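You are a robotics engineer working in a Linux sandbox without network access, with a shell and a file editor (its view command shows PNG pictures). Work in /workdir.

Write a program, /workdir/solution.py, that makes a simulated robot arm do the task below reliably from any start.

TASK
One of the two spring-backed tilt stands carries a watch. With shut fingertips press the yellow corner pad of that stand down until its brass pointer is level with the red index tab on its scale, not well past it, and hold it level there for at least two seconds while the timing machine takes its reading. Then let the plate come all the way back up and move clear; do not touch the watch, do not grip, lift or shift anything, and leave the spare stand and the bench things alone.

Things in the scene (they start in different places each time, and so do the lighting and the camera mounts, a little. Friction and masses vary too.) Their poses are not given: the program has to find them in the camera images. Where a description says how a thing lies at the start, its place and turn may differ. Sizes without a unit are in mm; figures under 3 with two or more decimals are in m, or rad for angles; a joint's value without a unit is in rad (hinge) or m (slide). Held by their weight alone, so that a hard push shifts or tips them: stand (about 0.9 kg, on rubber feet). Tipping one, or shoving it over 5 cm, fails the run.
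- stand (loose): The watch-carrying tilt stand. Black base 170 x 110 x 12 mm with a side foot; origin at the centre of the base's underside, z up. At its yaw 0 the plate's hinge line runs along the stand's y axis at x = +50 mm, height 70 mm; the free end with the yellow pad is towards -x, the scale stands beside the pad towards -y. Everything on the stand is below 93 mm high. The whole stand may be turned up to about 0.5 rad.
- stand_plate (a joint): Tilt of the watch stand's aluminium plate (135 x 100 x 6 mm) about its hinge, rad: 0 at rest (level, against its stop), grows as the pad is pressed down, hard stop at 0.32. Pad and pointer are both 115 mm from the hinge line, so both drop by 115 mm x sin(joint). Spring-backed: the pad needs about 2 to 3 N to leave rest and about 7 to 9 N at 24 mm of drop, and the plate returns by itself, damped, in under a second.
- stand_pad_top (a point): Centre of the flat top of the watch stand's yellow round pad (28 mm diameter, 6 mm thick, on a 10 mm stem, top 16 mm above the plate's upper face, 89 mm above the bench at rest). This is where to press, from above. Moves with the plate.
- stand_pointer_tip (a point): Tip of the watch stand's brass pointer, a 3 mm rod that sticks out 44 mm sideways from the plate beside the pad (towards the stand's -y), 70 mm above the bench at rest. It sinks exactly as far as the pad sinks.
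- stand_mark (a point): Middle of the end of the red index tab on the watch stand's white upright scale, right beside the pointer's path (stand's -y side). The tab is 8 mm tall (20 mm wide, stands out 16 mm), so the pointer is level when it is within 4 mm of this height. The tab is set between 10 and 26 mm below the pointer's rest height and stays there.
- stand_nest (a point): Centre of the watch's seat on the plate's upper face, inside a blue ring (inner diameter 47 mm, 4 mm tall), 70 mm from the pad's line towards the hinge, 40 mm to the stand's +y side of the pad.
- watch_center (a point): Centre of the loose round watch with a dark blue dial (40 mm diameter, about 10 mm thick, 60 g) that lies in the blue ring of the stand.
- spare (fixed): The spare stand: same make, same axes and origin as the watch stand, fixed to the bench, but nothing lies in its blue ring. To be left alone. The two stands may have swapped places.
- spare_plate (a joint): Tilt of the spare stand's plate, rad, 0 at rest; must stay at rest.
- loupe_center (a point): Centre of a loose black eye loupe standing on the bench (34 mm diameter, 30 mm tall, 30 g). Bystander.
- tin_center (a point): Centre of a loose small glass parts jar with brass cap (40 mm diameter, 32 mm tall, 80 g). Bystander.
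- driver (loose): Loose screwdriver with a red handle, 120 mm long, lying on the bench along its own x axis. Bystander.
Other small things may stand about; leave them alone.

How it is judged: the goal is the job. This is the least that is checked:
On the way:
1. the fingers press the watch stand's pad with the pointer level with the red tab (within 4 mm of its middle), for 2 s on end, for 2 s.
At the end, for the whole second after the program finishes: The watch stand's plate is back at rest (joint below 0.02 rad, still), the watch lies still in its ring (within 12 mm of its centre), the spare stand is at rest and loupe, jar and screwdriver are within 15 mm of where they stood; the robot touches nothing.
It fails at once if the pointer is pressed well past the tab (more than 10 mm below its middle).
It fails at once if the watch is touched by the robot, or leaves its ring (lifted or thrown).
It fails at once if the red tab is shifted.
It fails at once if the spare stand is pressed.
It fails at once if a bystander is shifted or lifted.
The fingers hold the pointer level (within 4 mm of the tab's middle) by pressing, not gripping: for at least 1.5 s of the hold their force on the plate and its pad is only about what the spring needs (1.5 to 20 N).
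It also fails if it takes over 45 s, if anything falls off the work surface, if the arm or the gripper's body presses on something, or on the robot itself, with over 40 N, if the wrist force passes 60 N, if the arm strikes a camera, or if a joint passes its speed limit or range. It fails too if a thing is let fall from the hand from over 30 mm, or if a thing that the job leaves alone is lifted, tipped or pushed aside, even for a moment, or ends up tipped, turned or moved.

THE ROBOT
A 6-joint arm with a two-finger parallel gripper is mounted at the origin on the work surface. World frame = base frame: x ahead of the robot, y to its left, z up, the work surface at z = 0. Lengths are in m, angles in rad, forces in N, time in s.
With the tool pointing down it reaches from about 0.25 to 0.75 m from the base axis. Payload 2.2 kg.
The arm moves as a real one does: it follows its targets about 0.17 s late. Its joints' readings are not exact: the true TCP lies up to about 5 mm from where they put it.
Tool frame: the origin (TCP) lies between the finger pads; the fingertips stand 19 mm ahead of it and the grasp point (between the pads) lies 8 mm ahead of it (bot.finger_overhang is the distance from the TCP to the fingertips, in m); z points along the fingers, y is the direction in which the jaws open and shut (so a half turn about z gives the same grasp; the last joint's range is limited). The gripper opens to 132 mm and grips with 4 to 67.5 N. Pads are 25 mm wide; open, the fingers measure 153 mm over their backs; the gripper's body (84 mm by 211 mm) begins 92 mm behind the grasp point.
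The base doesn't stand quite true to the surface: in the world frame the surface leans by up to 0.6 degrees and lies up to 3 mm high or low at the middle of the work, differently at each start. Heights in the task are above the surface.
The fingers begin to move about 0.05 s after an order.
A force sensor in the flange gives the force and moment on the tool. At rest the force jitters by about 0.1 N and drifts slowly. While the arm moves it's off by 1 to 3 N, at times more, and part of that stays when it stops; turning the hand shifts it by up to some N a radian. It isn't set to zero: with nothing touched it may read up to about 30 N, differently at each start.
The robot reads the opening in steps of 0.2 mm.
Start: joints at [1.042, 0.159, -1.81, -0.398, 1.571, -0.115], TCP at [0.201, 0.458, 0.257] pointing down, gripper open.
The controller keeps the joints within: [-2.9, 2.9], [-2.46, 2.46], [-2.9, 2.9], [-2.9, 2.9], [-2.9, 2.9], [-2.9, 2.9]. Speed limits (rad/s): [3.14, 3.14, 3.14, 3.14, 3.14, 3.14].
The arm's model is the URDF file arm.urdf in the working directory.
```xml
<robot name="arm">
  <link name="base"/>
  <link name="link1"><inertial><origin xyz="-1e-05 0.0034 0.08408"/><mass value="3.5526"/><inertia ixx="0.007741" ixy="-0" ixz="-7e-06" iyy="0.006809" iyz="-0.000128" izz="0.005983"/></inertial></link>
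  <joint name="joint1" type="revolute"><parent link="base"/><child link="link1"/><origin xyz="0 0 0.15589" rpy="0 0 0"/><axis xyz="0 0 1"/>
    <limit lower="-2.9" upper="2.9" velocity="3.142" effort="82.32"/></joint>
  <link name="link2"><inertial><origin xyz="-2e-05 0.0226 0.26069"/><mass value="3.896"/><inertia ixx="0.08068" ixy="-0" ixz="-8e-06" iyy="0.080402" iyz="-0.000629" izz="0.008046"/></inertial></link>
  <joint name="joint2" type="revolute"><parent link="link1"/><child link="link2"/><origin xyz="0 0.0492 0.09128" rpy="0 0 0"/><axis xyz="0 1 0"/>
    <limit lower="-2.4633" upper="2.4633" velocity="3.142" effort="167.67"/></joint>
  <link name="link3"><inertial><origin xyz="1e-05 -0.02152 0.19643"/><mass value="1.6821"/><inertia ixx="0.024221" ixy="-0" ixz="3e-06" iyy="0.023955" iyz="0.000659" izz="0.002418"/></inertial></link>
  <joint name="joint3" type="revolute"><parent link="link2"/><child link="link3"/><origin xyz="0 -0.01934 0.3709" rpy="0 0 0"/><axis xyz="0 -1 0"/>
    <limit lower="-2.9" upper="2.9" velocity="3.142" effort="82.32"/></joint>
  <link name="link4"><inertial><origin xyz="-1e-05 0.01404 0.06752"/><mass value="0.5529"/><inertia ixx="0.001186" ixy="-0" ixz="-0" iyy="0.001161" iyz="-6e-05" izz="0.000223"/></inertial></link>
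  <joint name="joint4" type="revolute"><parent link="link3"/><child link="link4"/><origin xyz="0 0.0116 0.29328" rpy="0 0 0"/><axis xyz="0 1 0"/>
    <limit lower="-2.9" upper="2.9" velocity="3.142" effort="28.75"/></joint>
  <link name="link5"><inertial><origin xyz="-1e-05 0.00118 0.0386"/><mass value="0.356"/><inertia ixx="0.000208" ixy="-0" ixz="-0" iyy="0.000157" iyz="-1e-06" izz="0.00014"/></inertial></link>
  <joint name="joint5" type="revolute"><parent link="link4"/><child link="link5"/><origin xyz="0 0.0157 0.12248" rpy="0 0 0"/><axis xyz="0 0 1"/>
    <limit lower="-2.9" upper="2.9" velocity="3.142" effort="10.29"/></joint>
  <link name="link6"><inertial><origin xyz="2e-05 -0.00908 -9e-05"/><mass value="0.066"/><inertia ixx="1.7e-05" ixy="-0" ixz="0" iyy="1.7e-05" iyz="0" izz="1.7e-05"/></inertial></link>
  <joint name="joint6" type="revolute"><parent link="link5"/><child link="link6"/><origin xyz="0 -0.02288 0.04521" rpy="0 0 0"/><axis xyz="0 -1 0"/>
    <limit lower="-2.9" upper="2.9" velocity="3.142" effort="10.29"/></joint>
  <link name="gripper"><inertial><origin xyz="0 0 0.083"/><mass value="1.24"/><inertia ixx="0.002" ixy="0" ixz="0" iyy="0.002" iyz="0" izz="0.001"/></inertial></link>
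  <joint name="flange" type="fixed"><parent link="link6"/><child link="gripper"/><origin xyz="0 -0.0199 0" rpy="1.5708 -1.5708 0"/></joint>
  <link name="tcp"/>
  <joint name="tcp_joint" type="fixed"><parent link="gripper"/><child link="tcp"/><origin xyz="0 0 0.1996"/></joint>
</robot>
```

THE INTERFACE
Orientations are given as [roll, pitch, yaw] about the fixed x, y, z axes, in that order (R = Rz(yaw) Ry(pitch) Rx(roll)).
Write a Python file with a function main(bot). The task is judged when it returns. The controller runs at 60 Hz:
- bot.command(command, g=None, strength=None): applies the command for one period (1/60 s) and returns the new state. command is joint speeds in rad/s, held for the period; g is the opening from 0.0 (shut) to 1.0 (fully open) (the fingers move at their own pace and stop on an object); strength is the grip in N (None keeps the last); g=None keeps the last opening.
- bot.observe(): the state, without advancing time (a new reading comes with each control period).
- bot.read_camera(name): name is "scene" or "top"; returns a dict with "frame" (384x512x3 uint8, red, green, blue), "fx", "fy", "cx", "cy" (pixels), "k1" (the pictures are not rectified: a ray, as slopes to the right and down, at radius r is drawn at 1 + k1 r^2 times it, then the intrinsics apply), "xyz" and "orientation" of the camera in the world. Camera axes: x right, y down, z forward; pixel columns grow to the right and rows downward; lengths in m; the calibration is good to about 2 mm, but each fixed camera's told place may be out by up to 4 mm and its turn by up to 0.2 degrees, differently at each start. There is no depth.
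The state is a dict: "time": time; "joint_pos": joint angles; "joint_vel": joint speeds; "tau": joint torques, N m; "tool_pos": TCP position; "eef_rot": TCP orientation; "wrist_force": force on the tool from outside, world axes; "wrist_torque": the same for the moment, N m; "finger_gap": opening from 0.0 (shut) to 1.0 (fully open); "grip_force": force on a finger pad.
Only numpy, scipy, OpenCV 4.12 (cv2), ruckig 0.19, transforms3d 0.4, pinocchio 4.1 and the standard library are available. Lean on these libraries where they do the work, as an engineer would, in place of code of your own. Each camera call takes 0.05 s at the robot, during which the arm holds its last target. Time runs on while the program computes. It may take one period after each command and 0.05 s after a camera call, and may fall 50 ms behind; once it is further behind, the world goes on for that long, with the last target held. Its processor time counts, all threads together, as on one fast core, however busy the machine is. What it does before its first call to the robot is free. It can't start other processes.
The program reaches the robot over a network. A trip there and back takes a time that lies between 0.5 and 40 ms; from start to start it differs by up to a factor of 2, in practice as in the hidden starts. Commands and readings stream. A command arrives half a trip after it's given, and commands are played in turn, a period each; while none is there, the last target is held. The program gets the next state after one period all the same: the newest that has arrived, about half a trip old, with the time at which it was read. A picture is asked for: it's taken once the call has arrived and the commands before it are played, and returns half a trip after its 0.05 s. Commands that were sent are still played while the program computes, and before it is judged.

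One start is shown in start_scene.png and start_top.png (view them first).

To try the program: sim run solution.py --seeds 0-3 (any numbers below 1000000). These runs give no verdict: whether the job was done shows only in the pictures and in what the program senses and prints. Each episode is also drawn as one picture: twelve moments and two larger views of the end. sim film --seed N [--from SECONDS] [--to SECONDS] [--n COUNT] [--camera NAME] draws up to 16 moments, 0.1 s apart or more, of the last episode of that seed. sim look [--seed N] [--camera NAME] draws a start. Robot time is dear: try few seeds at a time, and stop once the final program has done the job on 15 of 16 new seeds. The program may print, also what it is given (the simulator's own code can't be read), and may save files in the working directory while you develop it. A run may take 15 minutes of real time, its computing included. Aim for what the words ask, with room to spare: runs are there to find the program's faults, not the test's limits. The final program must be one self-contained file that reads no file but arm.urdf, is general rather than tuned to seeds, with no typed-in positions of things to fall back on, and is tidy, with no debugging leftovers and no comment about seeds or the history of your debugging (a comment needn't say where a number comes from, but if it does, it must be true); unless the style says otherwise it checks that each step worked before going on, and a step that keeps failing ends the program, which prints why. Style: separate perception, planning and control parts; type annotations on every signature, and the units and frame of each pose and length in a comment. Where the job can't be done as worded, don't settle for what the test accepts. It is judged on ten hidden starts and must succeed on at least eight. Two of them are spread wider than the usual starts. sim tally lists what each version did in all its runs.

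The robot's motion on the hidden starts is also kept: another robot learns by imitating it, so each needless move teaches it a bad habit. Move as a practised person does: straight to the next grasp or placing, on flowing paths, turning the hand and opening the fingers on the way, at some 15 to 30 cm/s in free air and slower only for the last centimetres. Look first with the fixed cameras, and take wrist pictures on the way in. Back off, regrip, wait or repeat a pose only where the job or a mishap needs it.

View /workdir/start_scene.png

View /workdir/start_top.png

```bash
cd /workdir; ls -la; sim --help; sim run --help; sim look --help; sim film --help; nproc; python -V
```

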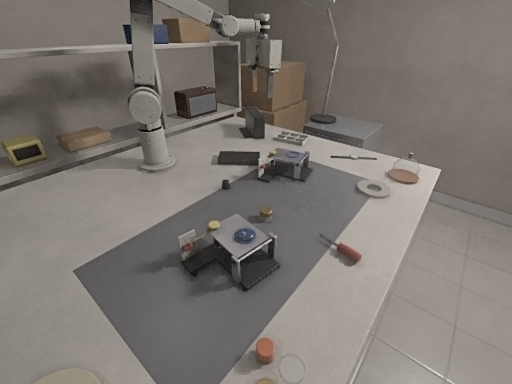

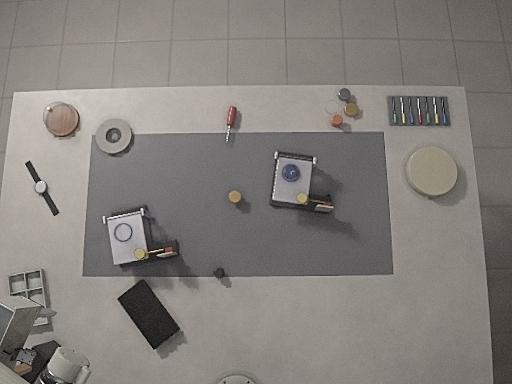

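```text
total 524
drwxr-xr-x  3 agent agent   4096 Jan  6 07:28 .
drwxr-xr-x 23 root  root    4096 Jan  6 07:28 ..
-rw-r--r--  1 agent agent   3021 Jan  1  1970 arm.urdf
drwxr-xr-x  2 agent agent   4096 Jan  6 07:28 pics
-rw-r--r--  1 agent agent 242580 Jan  1  1970 start_scene.png
-rw-r--r--  1 agent agent 274322 Jan  1  1970 start_top.png
usage: sim [-h] {run,look,film,tally} ...

positional arguments:
  {run,look,film,tally}

options:
  -h, --help            show this help message and exit
usage: sim run [-h] [--seeds SEEDS] [--film] program

positional arguments:
  program

options:
  -h, --help     show this help message and exit
  --seeds SEEDS
  --film
usage: sim look [-h] [--seed SEED] [--camera CAMERA]

options:
  -h, --help       show this help message and exit
  --seed SEED
  --camera CAMERA
usage: sim film [-h] [--seed SEED] [--from START] [--to STOP] [--n N]
                [--camera CAMERA]

options:
  -h, --help       show this help message and exit
  --seed SEED
  --from START
  --to STOP
  --n N
  --camera CAMERA
4
Python 3.13.15
```

```bash
cd /workdir; ls pics; for s in 1 2 3; do sim look --seed $s; done; sim look --seed 1 --camera scene; ls -la pics; sim tally
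cat > grab.py <<'E'
import pickle, time, numpy as np
def main(bot):
    s=bot.observe(); print(s)
    d={n:[bot.read_camera(n) for _ in range(3)] for n in ('scene','top')}
    for n in d: print(n,{k:v for k,v in d[n][0].items() if k!='frame'})
    print([a for a in dir(bot) if not a.startswith('_')], bot.finger_overhang)
    pickle.dump(d,open('data/%d.pkl'%time.time_ns(),'wb'))
E
mkdir -p data
python -c "
import cv2
a=cv2.imread('start_scene.png');b=cv2.imread('start_top.png');print(a.shape)
f=lambda i:cv2.resize(i,None,fx=7,fy=7,interpolation=cv2.INTER_CUBIC)
cv2.imwrite('/tmp/z.png',cv2.vconcat([cv2.hconcat([f(a[200:300,170:290]),f(a[120:220,230:350])]),cv2.hconcat([f(b[135:235,240:360]),f(b[185:285,80:200])])]))"
```

View /tmp/z.png

```text
picture: /workdir/pics/look_1.png
picture: /workdir/pics/look_2.png
picture: /workdir/pics/look_3.png
picture: /workdir/pics/look_4.png
total 972
drwxr-xr-x 2 agent agent   4096 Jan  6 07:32 .
drwxr-xr-x 3 agent agent   4096 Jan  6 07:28 ..
-rw-r--r-- 1 agent agent 243866 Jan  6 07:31 look_1.png
-rw-r--r-- 1 agent agent 248227 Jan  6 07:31 look_2.png
-rw-r--r-- 1 agent agent 243807 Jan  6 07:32 look_3.png
-rw-r--r-- 1 agent agent 243866 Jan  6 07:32 look_4.png
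no runs yet
(384, 512, 3)
```

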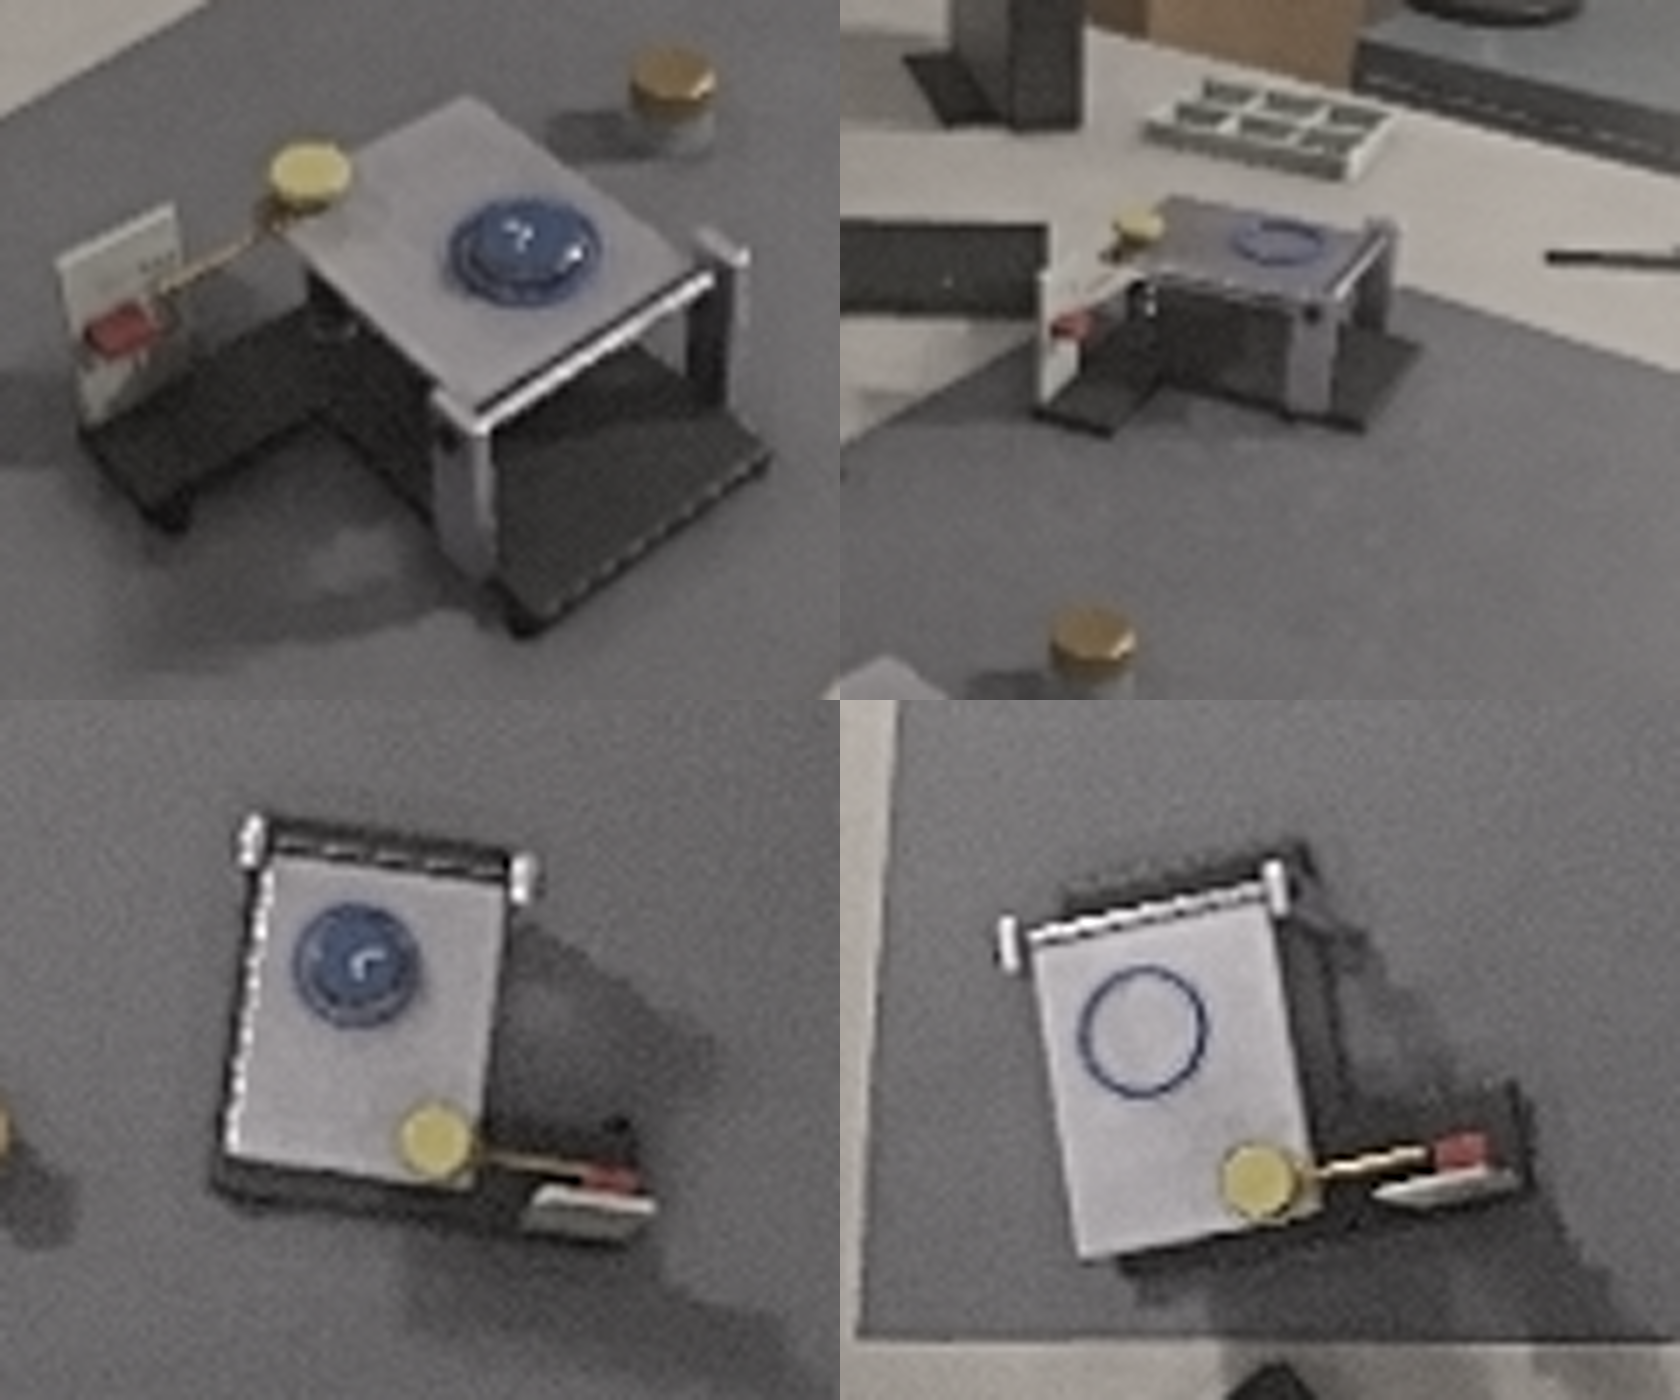

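```bash
cd /workdir; time sim run grab.py --seeds 0-7; ls data pics
```

```text
seed 0: ran (1.64 s)
  peaks (forces smoothed over 0.04 s; joint_speed as a share of its limit): {'wrist_N': 0.02, 'joint_speed': 0.0}
  printed:
    {'time': 0.0, 'joint_pos': array([ 1.04237749,  0.15945235, -1.81059847, -0.39712222,  1.57080363,
           -0.11466404]), 'joint_vel': array([ 0.00040119, -0.00015121, -0.00140364, -0.00084867, -0.00097229,
           -0.00023745]), 'tau': array([-2.19593873e-02, -1.57725476e+01,  1.17265040e+01, -2.98283044e+00,
           -8.97537883e-03,  3.55852248e-03]), 'tool_pos': array([0.20084212, 0.45740681, 0.2566207 ]), 'eef_rot': array([-3.14134143e+00,  2.11743512e-03,  1.15704178e+00]), 'wrist_force': array([ 2.7789656 ,  4.67424819, -7.78682188]), 'wrist_torque': array([ 0.11346638, -0.15422912, -0.05126463]), 'grip_force': 0.0, 'finger_gap': 1.000287095799335}
    scene {'fx': 254.7926057511187, 'fy': 254.7926057511187, 'cx': 252.3094894353514, 'cy': 191.23453307741215, 'k1': -0.01886539855652792, 'xyz': array([ 0.93737718, -0.4975335 ,  0.51915508]), 'orientation': array([-2.21533205, -0.00484801,  0.68585319])}
    top {'fx': 415.9783957819401, 'fy': 415.9783957819401, 'cx': 252.19195557896478, 'cy': 191.15821393128283, 'k1': -0.10832072344818257, 'xyz': array([ 0.35480055, -0.05541912,  1.20305387]), 'orientation': array([-2.94754347,  0.00368449, -1.57666334])}
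    ['MotionError', 'command', 'finger_overhang', 'observe', 'read_camera'] 0.019
seed 1: ran (1.66 s)
  peaks (forces smoothed over 0.04 s; joint_speed as a share of its limit): {'wrist_N': 0.02, 'joint_speed': 0.0}
  printed:
    {'time': 0.0, 'joint_pos': array([ 1.04241546,  0.15947232, -1.81064056, -0.39715272,  1.57081528,
           -0.11458503]), 'joint_vel': array([ 6.40937842e-05,  3.93087773e-04, -1.28517315e-03, -1.26293658e-04,
            9.64609749e-04,  5.67339945e-04]), 'tau': array([-1.22364212e-01, -1.56142059e+01,  1.17749326e+01, -2.99284418e+00,
           -4.80763246e-03,  8.26486867e-03]), 'tool_pos': array([0.20081857, 0.45740945, 0.25659747]), 'eef_rot': array([-3.14132643e+00,  2.14748352e-03,  1.15700075e+00]), 'wrist_force': array([ 0.51181863, -4.93160467, -2.02076699]), 'wrist_torque': array([-0.04374455,  0.02407949, -0.05629928]), 'grip_force': 0.0, 'finger_gap': 1.000287095799335}
    scene {'fx': 254.7926057511187, 'fy': 254.7926057511187, 'cx': 252.3094894353514, 'cy': 191.23453307741215, 'k1': -0.01886539855652792, 'xyz': array([ 0.94319144, -0.51637207,  0.47966335]), 'orientation': array([-2.15616469e+00, -2.99397695e-04,  6.61915788e-01])}
    top {'fx': 415.9783957819401, 'fy': 415.9783957819401, 'cx': 252.19195557896478, 'cy': 191.15821393128283, 'k1': -0.10832072344818257, 'xyz': array([ 0.34969929, -0.03823424,  1.2247776 ]), 'orientation': array([-2.9477398 ,  0.00705657, -1.61262171])}
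    ['MotionError', 'command', 'finger_overhang', 'observe', 'read_camera'] 0.019
seed 2: ran (1.64 s)
  peaks (forces smoothed over 0.04 s; joint_speed as a share of its limit): {'wrist_N': 0.18, 'joint_speed': 0.0}
  printed:
    {'time': 0.0, 'joint_pos': array([ 1.04244576,  0.15948244, -1.81057415, -0.39711794,  1.57077915,
           -0.11456141]), 'joint_vel': array([-0.00022859, -0.00040592,  0.00064847,  0.00050198,  0.00051245,
           -0.0003782 ]), 'tau': array([ 2.66469064e-03, -1.58315318e+01,  1.63528878e+01, -2.98197090e+00,
           -7.14129396e-03, -6.47561178e-03]), 'tool_pos': array([0.20082001, 0.45742437, 0.25661569]), 'eef_rot': array([-3.14136483e+00,  2.13023721e-03,  1.15700743e+00]), 'wrist_force': array([-0.21373861, -1.48829665, -6.80898537]), 'wrist_torque': array([ 0.06210336,  0.09077766, -0.02070173]), 'grip_force': 0.0, 'finger_gap': 1.000287095799335}
    scene {'fx': 254.7926057511187, 'fy': 254.7926057511187, 'cx': 252.3094894353514, 'cy': 191.23453307741215, 'k1': -0.01886539855652792, 'xyz': array([ 0.95634271, -0.49359656,  0.50378179]), 'orientation': array([-2.21330288,  0.01490091,  0.69959248])}
    top {'fx': 415.9783957819401, 'fy': 415.9783957819401, 'cx': 252.19195557896478, 'cy': 191.15821393128283, 'k1': -0.10832072344818257, 'xyz': array([ 0.34708019, -0.02949723,  1.22524822]), 'orientation': array([-2.94327918, -0.0215816 , -1.55616264])}
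    ['MotionError', 'command', 'finger_overhang', 'observe', 'read_camera'] 0.019
seed 3: ran (1.66 s)
  peaks (forces smoothed over 0.04 s; joint_speed as a share of its limit): {'wrist_N': 0.02, 'joint_speed': 0.0}
  printed:
    {'time': 0.0, 'joint_pos': array([ 1.04240529,  0.15947738, -1.8106495 , -0.39712944,  1.57084475,
           -0.11460091]), 'joint_vel': array([-9.51998754e-05,  5.18606633e-04, -1.06369513e-03, -5.20360632e-04,
           -2.10870094e-04, -2.39331382e-04]), 'tau': array([ 1.41768742e-01, -1.58542116e+01,  1.17098789e+01, -2.96760688e+00,
            1.03761717e-02, -1.19526617e-03]), 'tool_pos': array([0.20081262, 0.45740341, 0.25658716]), 'eef_rot': array([-3.14129284e+00,  2.18114739e-03,  1.15700647e+00]), 'wrist_force': array([2.35083927, 0.30950947, 0.84254208]), 'wrist_torque': array([ 0.00349795, -0.03320192, -0.00956627]), 'grip_force': 0.0, 'finger_gap': 1.000287095799335}
    scene {'fx': 254.7926057511187, 'fy': 254.7926057511187, 'cx': 252.3094894353514, 'cy': 191.23453307741215, 'k1': -0.01886539855652792, 'xyz': array([ 0.95076939, -0.50744455,  0.50808401]), 'orientation': array([-2.21420536, -0.00470923,  0.6930216 ])}
    top {'fx': 415.9783957819401, 'fy': 415.9783957819401, 'cx': 252.19195557896478, 'cy': 191.15821393128283, 'k1': -0.10832072344818257, 'xyz': array([ 0.35033872, -0.04144307,  1.22299872]), 'orientation': array([-2.96405392,  0.01013756, -1.54767129])}
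    ['MotionError', 'command', 'finger_overhang', 'observe', 'read_camera'] 0.019
seed 4: ran (1.65 s)
  peaks (forces smoothed over 0.04 s; joint_speed as a share of its limit): {'wrist_N': 0.02, 'joint_speed': 0.0}
  printed:
    {'time': 0.0, 'joint_pos': array([ 1.04241915,  0.15947372, -1.81063041, -0.39710367,  1.57081975,
           -0.11460275]), 'joint_vel': array([-8.65017300e-05,  2.07210568e-04, -3.61216808e-04,  4.24100121e-05,
            1.52944044e-04,  2.48945479e-04]), 'tau': array([-8.26348379e-02, -1.56320549e+01,  1.17681696e+01, -2.99131867e+00,
           -1.80104087e-02, -5.00105337e-03]), 'tool_pos': array([0.20081177, 0.45740359, 0.25659302]), 'eef_rot': array([-3.14131733e+00,  2.18699566e-03,  1.15702217e+00]), 'wrist_force': array([-6.2124366 , -0.80975011, -1.71238595]), 'wrist_torque': array([-0.00393604,  0.190868  , -0.06355443]), 'grip_force': 0.0, 'finger_gap': 1.000287095799335}
    scene {'fx': 254.7926057511187, 'fy': 254.7926057511187, 'cx': 252.3094894353514, 'cy': 191.23453307741215, 'k1': -0.01886539855652792, 'xyz': array([ 0.95657342, -0.4793993 ,  0.50737904]), 'orientation': array([-2.17736739,  0.01516895,  0.71085012])}
    top {'fx': 415.9783957819401, 'fy': 415.9783957819401, 'cx': 252.19195557896478, 'cy': 191.15821393128283, 'k1': -0.10832072344818257, 'xyz': array([ 0.34743397, -0.04954798,  1.23164255]), 'orientation': array([-2.94362407, -0.0050856 , -1.47640169])}
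    ['MotionError', 'command', 'finger_overhang', 'observe', 'read_camera'] 0.019
seed 5: ran (1.65 s)
  peaks (forces smoothed over 0.04 s; joint_speed as a share of its limit): {'wrist_N': 0.18, 'joint_speed': 0.0}
  printed:
    {'time': 0.0, 'joint_pos': array([ 1.04242196,  0.15945134, -1.81059027, -0.39716493,  1.57082547,
           -0.11464025]), 'joint_vel': array([ 1.50954964e-04,  6.86163249e-04,  4.05354268e-04, -2.52729014e-04,
            1.06231717e-04,  6.03886167e-05]), 'tau': array([-3.57780785e-02, -2.32034954e+01,  1.63393593e+01, -2.97537659e+00,
           -2.08134471e-02,  4.08111966e-03]), 'tool_pos': array([0.2008239 , 0.45742988, 0.25663193]), 'eef_rot': array([-3.14132574e+00,  2.06335942e-03,  1.15706246e+00]), 'wrist_force': array([ 0.79218675, -5.39690618, -1.15557517]), 'wrist_torque': array([-0.32994951, -0.09786864,  0.22139772]), 'grip_force': 0.0, 'finger_gap': 1.000287095799335}
    scene {'fx': 254.7926057511187, 'fy': 254.7926057511187, 'cx': 252.3094894353514, 'cy': 191.23453307741215, 'k1': -0.01886539855652792, 'xyz': array([ 0.9427532 , -0.51242895,  0.50080571]), 'orientation': array([-2.1850377 , -0.02221131,  0.66958554])}
    top {'fx': 415.9783957819401, 'fy': 415.9783957819401, 'cx': 252.19195557896478, 'cy': 191.15821393128283, 'k1': -0.10832072344818257, 'xyz': array([ 0.34870001, -0.03684101,  1.21364704]), 'orientation': array([-2.95192375, -0.00785442, -1.5854652 ])}
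    ['MotionError', 'command', 'finger_overhang', 'observe', 'read_camera'] 0.019
seed 6: ran (1.67 s)
  peaks (forces smoothed over 0.04 s; joint_speed as a share of its limit): {'wrist_N': 0.18, 'joint_speed': 0.0}
  printed:
    {'time': 0.0, 'joint_pos': array([ 1.04238239,  0.15943923, -1.81059375, -0.39713325,  1.57077302,
           -0.11456633]), 'joint_vel': array([-4.99029798e-04,  8.40203031e-04,  2.38973532e-05, -1.80895348e-03,
           -7.16800708e-04, -8.53699219e-05]), 'tau': array([-1.20098552e-01, -1.56770226e+01,  1.64082109e+01, -2.98239653e+00,
           -5.93439487e-03,  3.89761821e-03]), 'tool_pos': array([0.20084842, 0.45740771, 0.25663112]), 'eef_rot': array([-3.14137536e+00,  2.09227720e-03,  1.15694897e+00]), 'wrist_force': array([-2.16457553,  6.43192367,  0.66085205]), 'wrist_torque': array([0.16908961, 0.04618463, 0.04556127]), 'grip_force': 0.0, 'finger_gap': 1.000287095799335}
    scene {'fx': 254.7926057511187, 'fy': 254.7926057511187, 'cx': 252.3094894353514, 'cy': 191.23453307741215, 'k1': -0.01886539855652792, 'xyz': array([ 0.94212658, -0.50301074,  0.51086227]), 'orientation': array([-2.18986663e+00,  1.45247067e-03,  6.70123806e-01])}
    top {'fx': 415.9783957819401, 'fy': 415.9783957819401, 'cx': 252.19195557896478, 'cy': 191.15821393128283, 'k1': -0.10832072344818257, 'xyz': array([ 0.38520287, -0.05502411,  1.21909542]), 'orientation': array([-2.97141197e+00, -7.21034486e-04, -1.55896831e+00])}
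    ['MotionError', 'command', 'finger_overhang', 'observe', 'read_camera'] 0.019
seed 7: ran (1.63 s)
  peaks (forces smoothed over 0.04 s; joint_speed as a share of its limit): {'wrist_N': 0.02, 'joint_speed': 0.0}
  printed:
    {'time': 0.0, 'joint_pos': array([ 1.04238091,  0.15948552, -1.81064335, -0.39718449,  1.57081665,
           -0.11463062]), 'joint_vel': array([-1.80077468e-04,  1.05483576e-04,  2.55031549e-04, -3.66537274e-05,
            6.33423873e-04, -6.30427305e-04]), 'tau': array([ 3.95926542e-02, -1.58735694e+01,  1.16952660e+01, -2.95537718e+00,
           -1.07463823e-02, -1.24575690e-02]), 'tool_pos': array([0.20083754, 0.45740858, 0.25659502]), 'eef_rot': array([-3.14132677e+00,  2.13163101e-03,  1.15701179e+00]), 'wrist_force': array([ 1.39350059, -4.47755334,  0.41647734]), 'wrist_torque': array([-0.09065596, -0.03290669, -0.00616139]), 'grip_force': 0.0, 'finger_gap': 1.000287095799335}
    scene {'fx': 254.7926057511187, 'fy': 254.7926057511187, 'cx': 252.3094894353514, 'cy': 191.23453307741215, 'k1': -0.01886539855652792, 'xyz': array([ 0.92980789, -0.51737949,  0.48054951]), 'orientation': array([-2.17955704,  0.01594901,  0.64300509])}
    top {'fx': 415.9783957819401, 'fy': 415.9783957819401, 'cx': 252.19195557896478, 'cy': 191.15821393128283, 'k1': -0.10832072344818257, 'xyz': array([ 0.33120646, -0.05707462,  1.20676638]), 'orientation': array([-2.93039522e+00,  9.83580289e-04, -1.45701081e+00])}
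    ['MotionError', 'command', 'finger_overhang', 'observe', 'read_camera'] 0.019
8 run
data:
1799220740782710591.pkl
1799220741512133037.pkl
1799220741539704047.pkl
1799220743594188162.pkl
1799220752180834172.pkl
1799220753458030763.pkl
1799220753700574295.pkl
1799220755488600515.pkl

pics:
look_1.png
look_2.png
look_3.png
look_4.png

real	0m25.150s
user	0m0.076s
sys	0m0.017s
```

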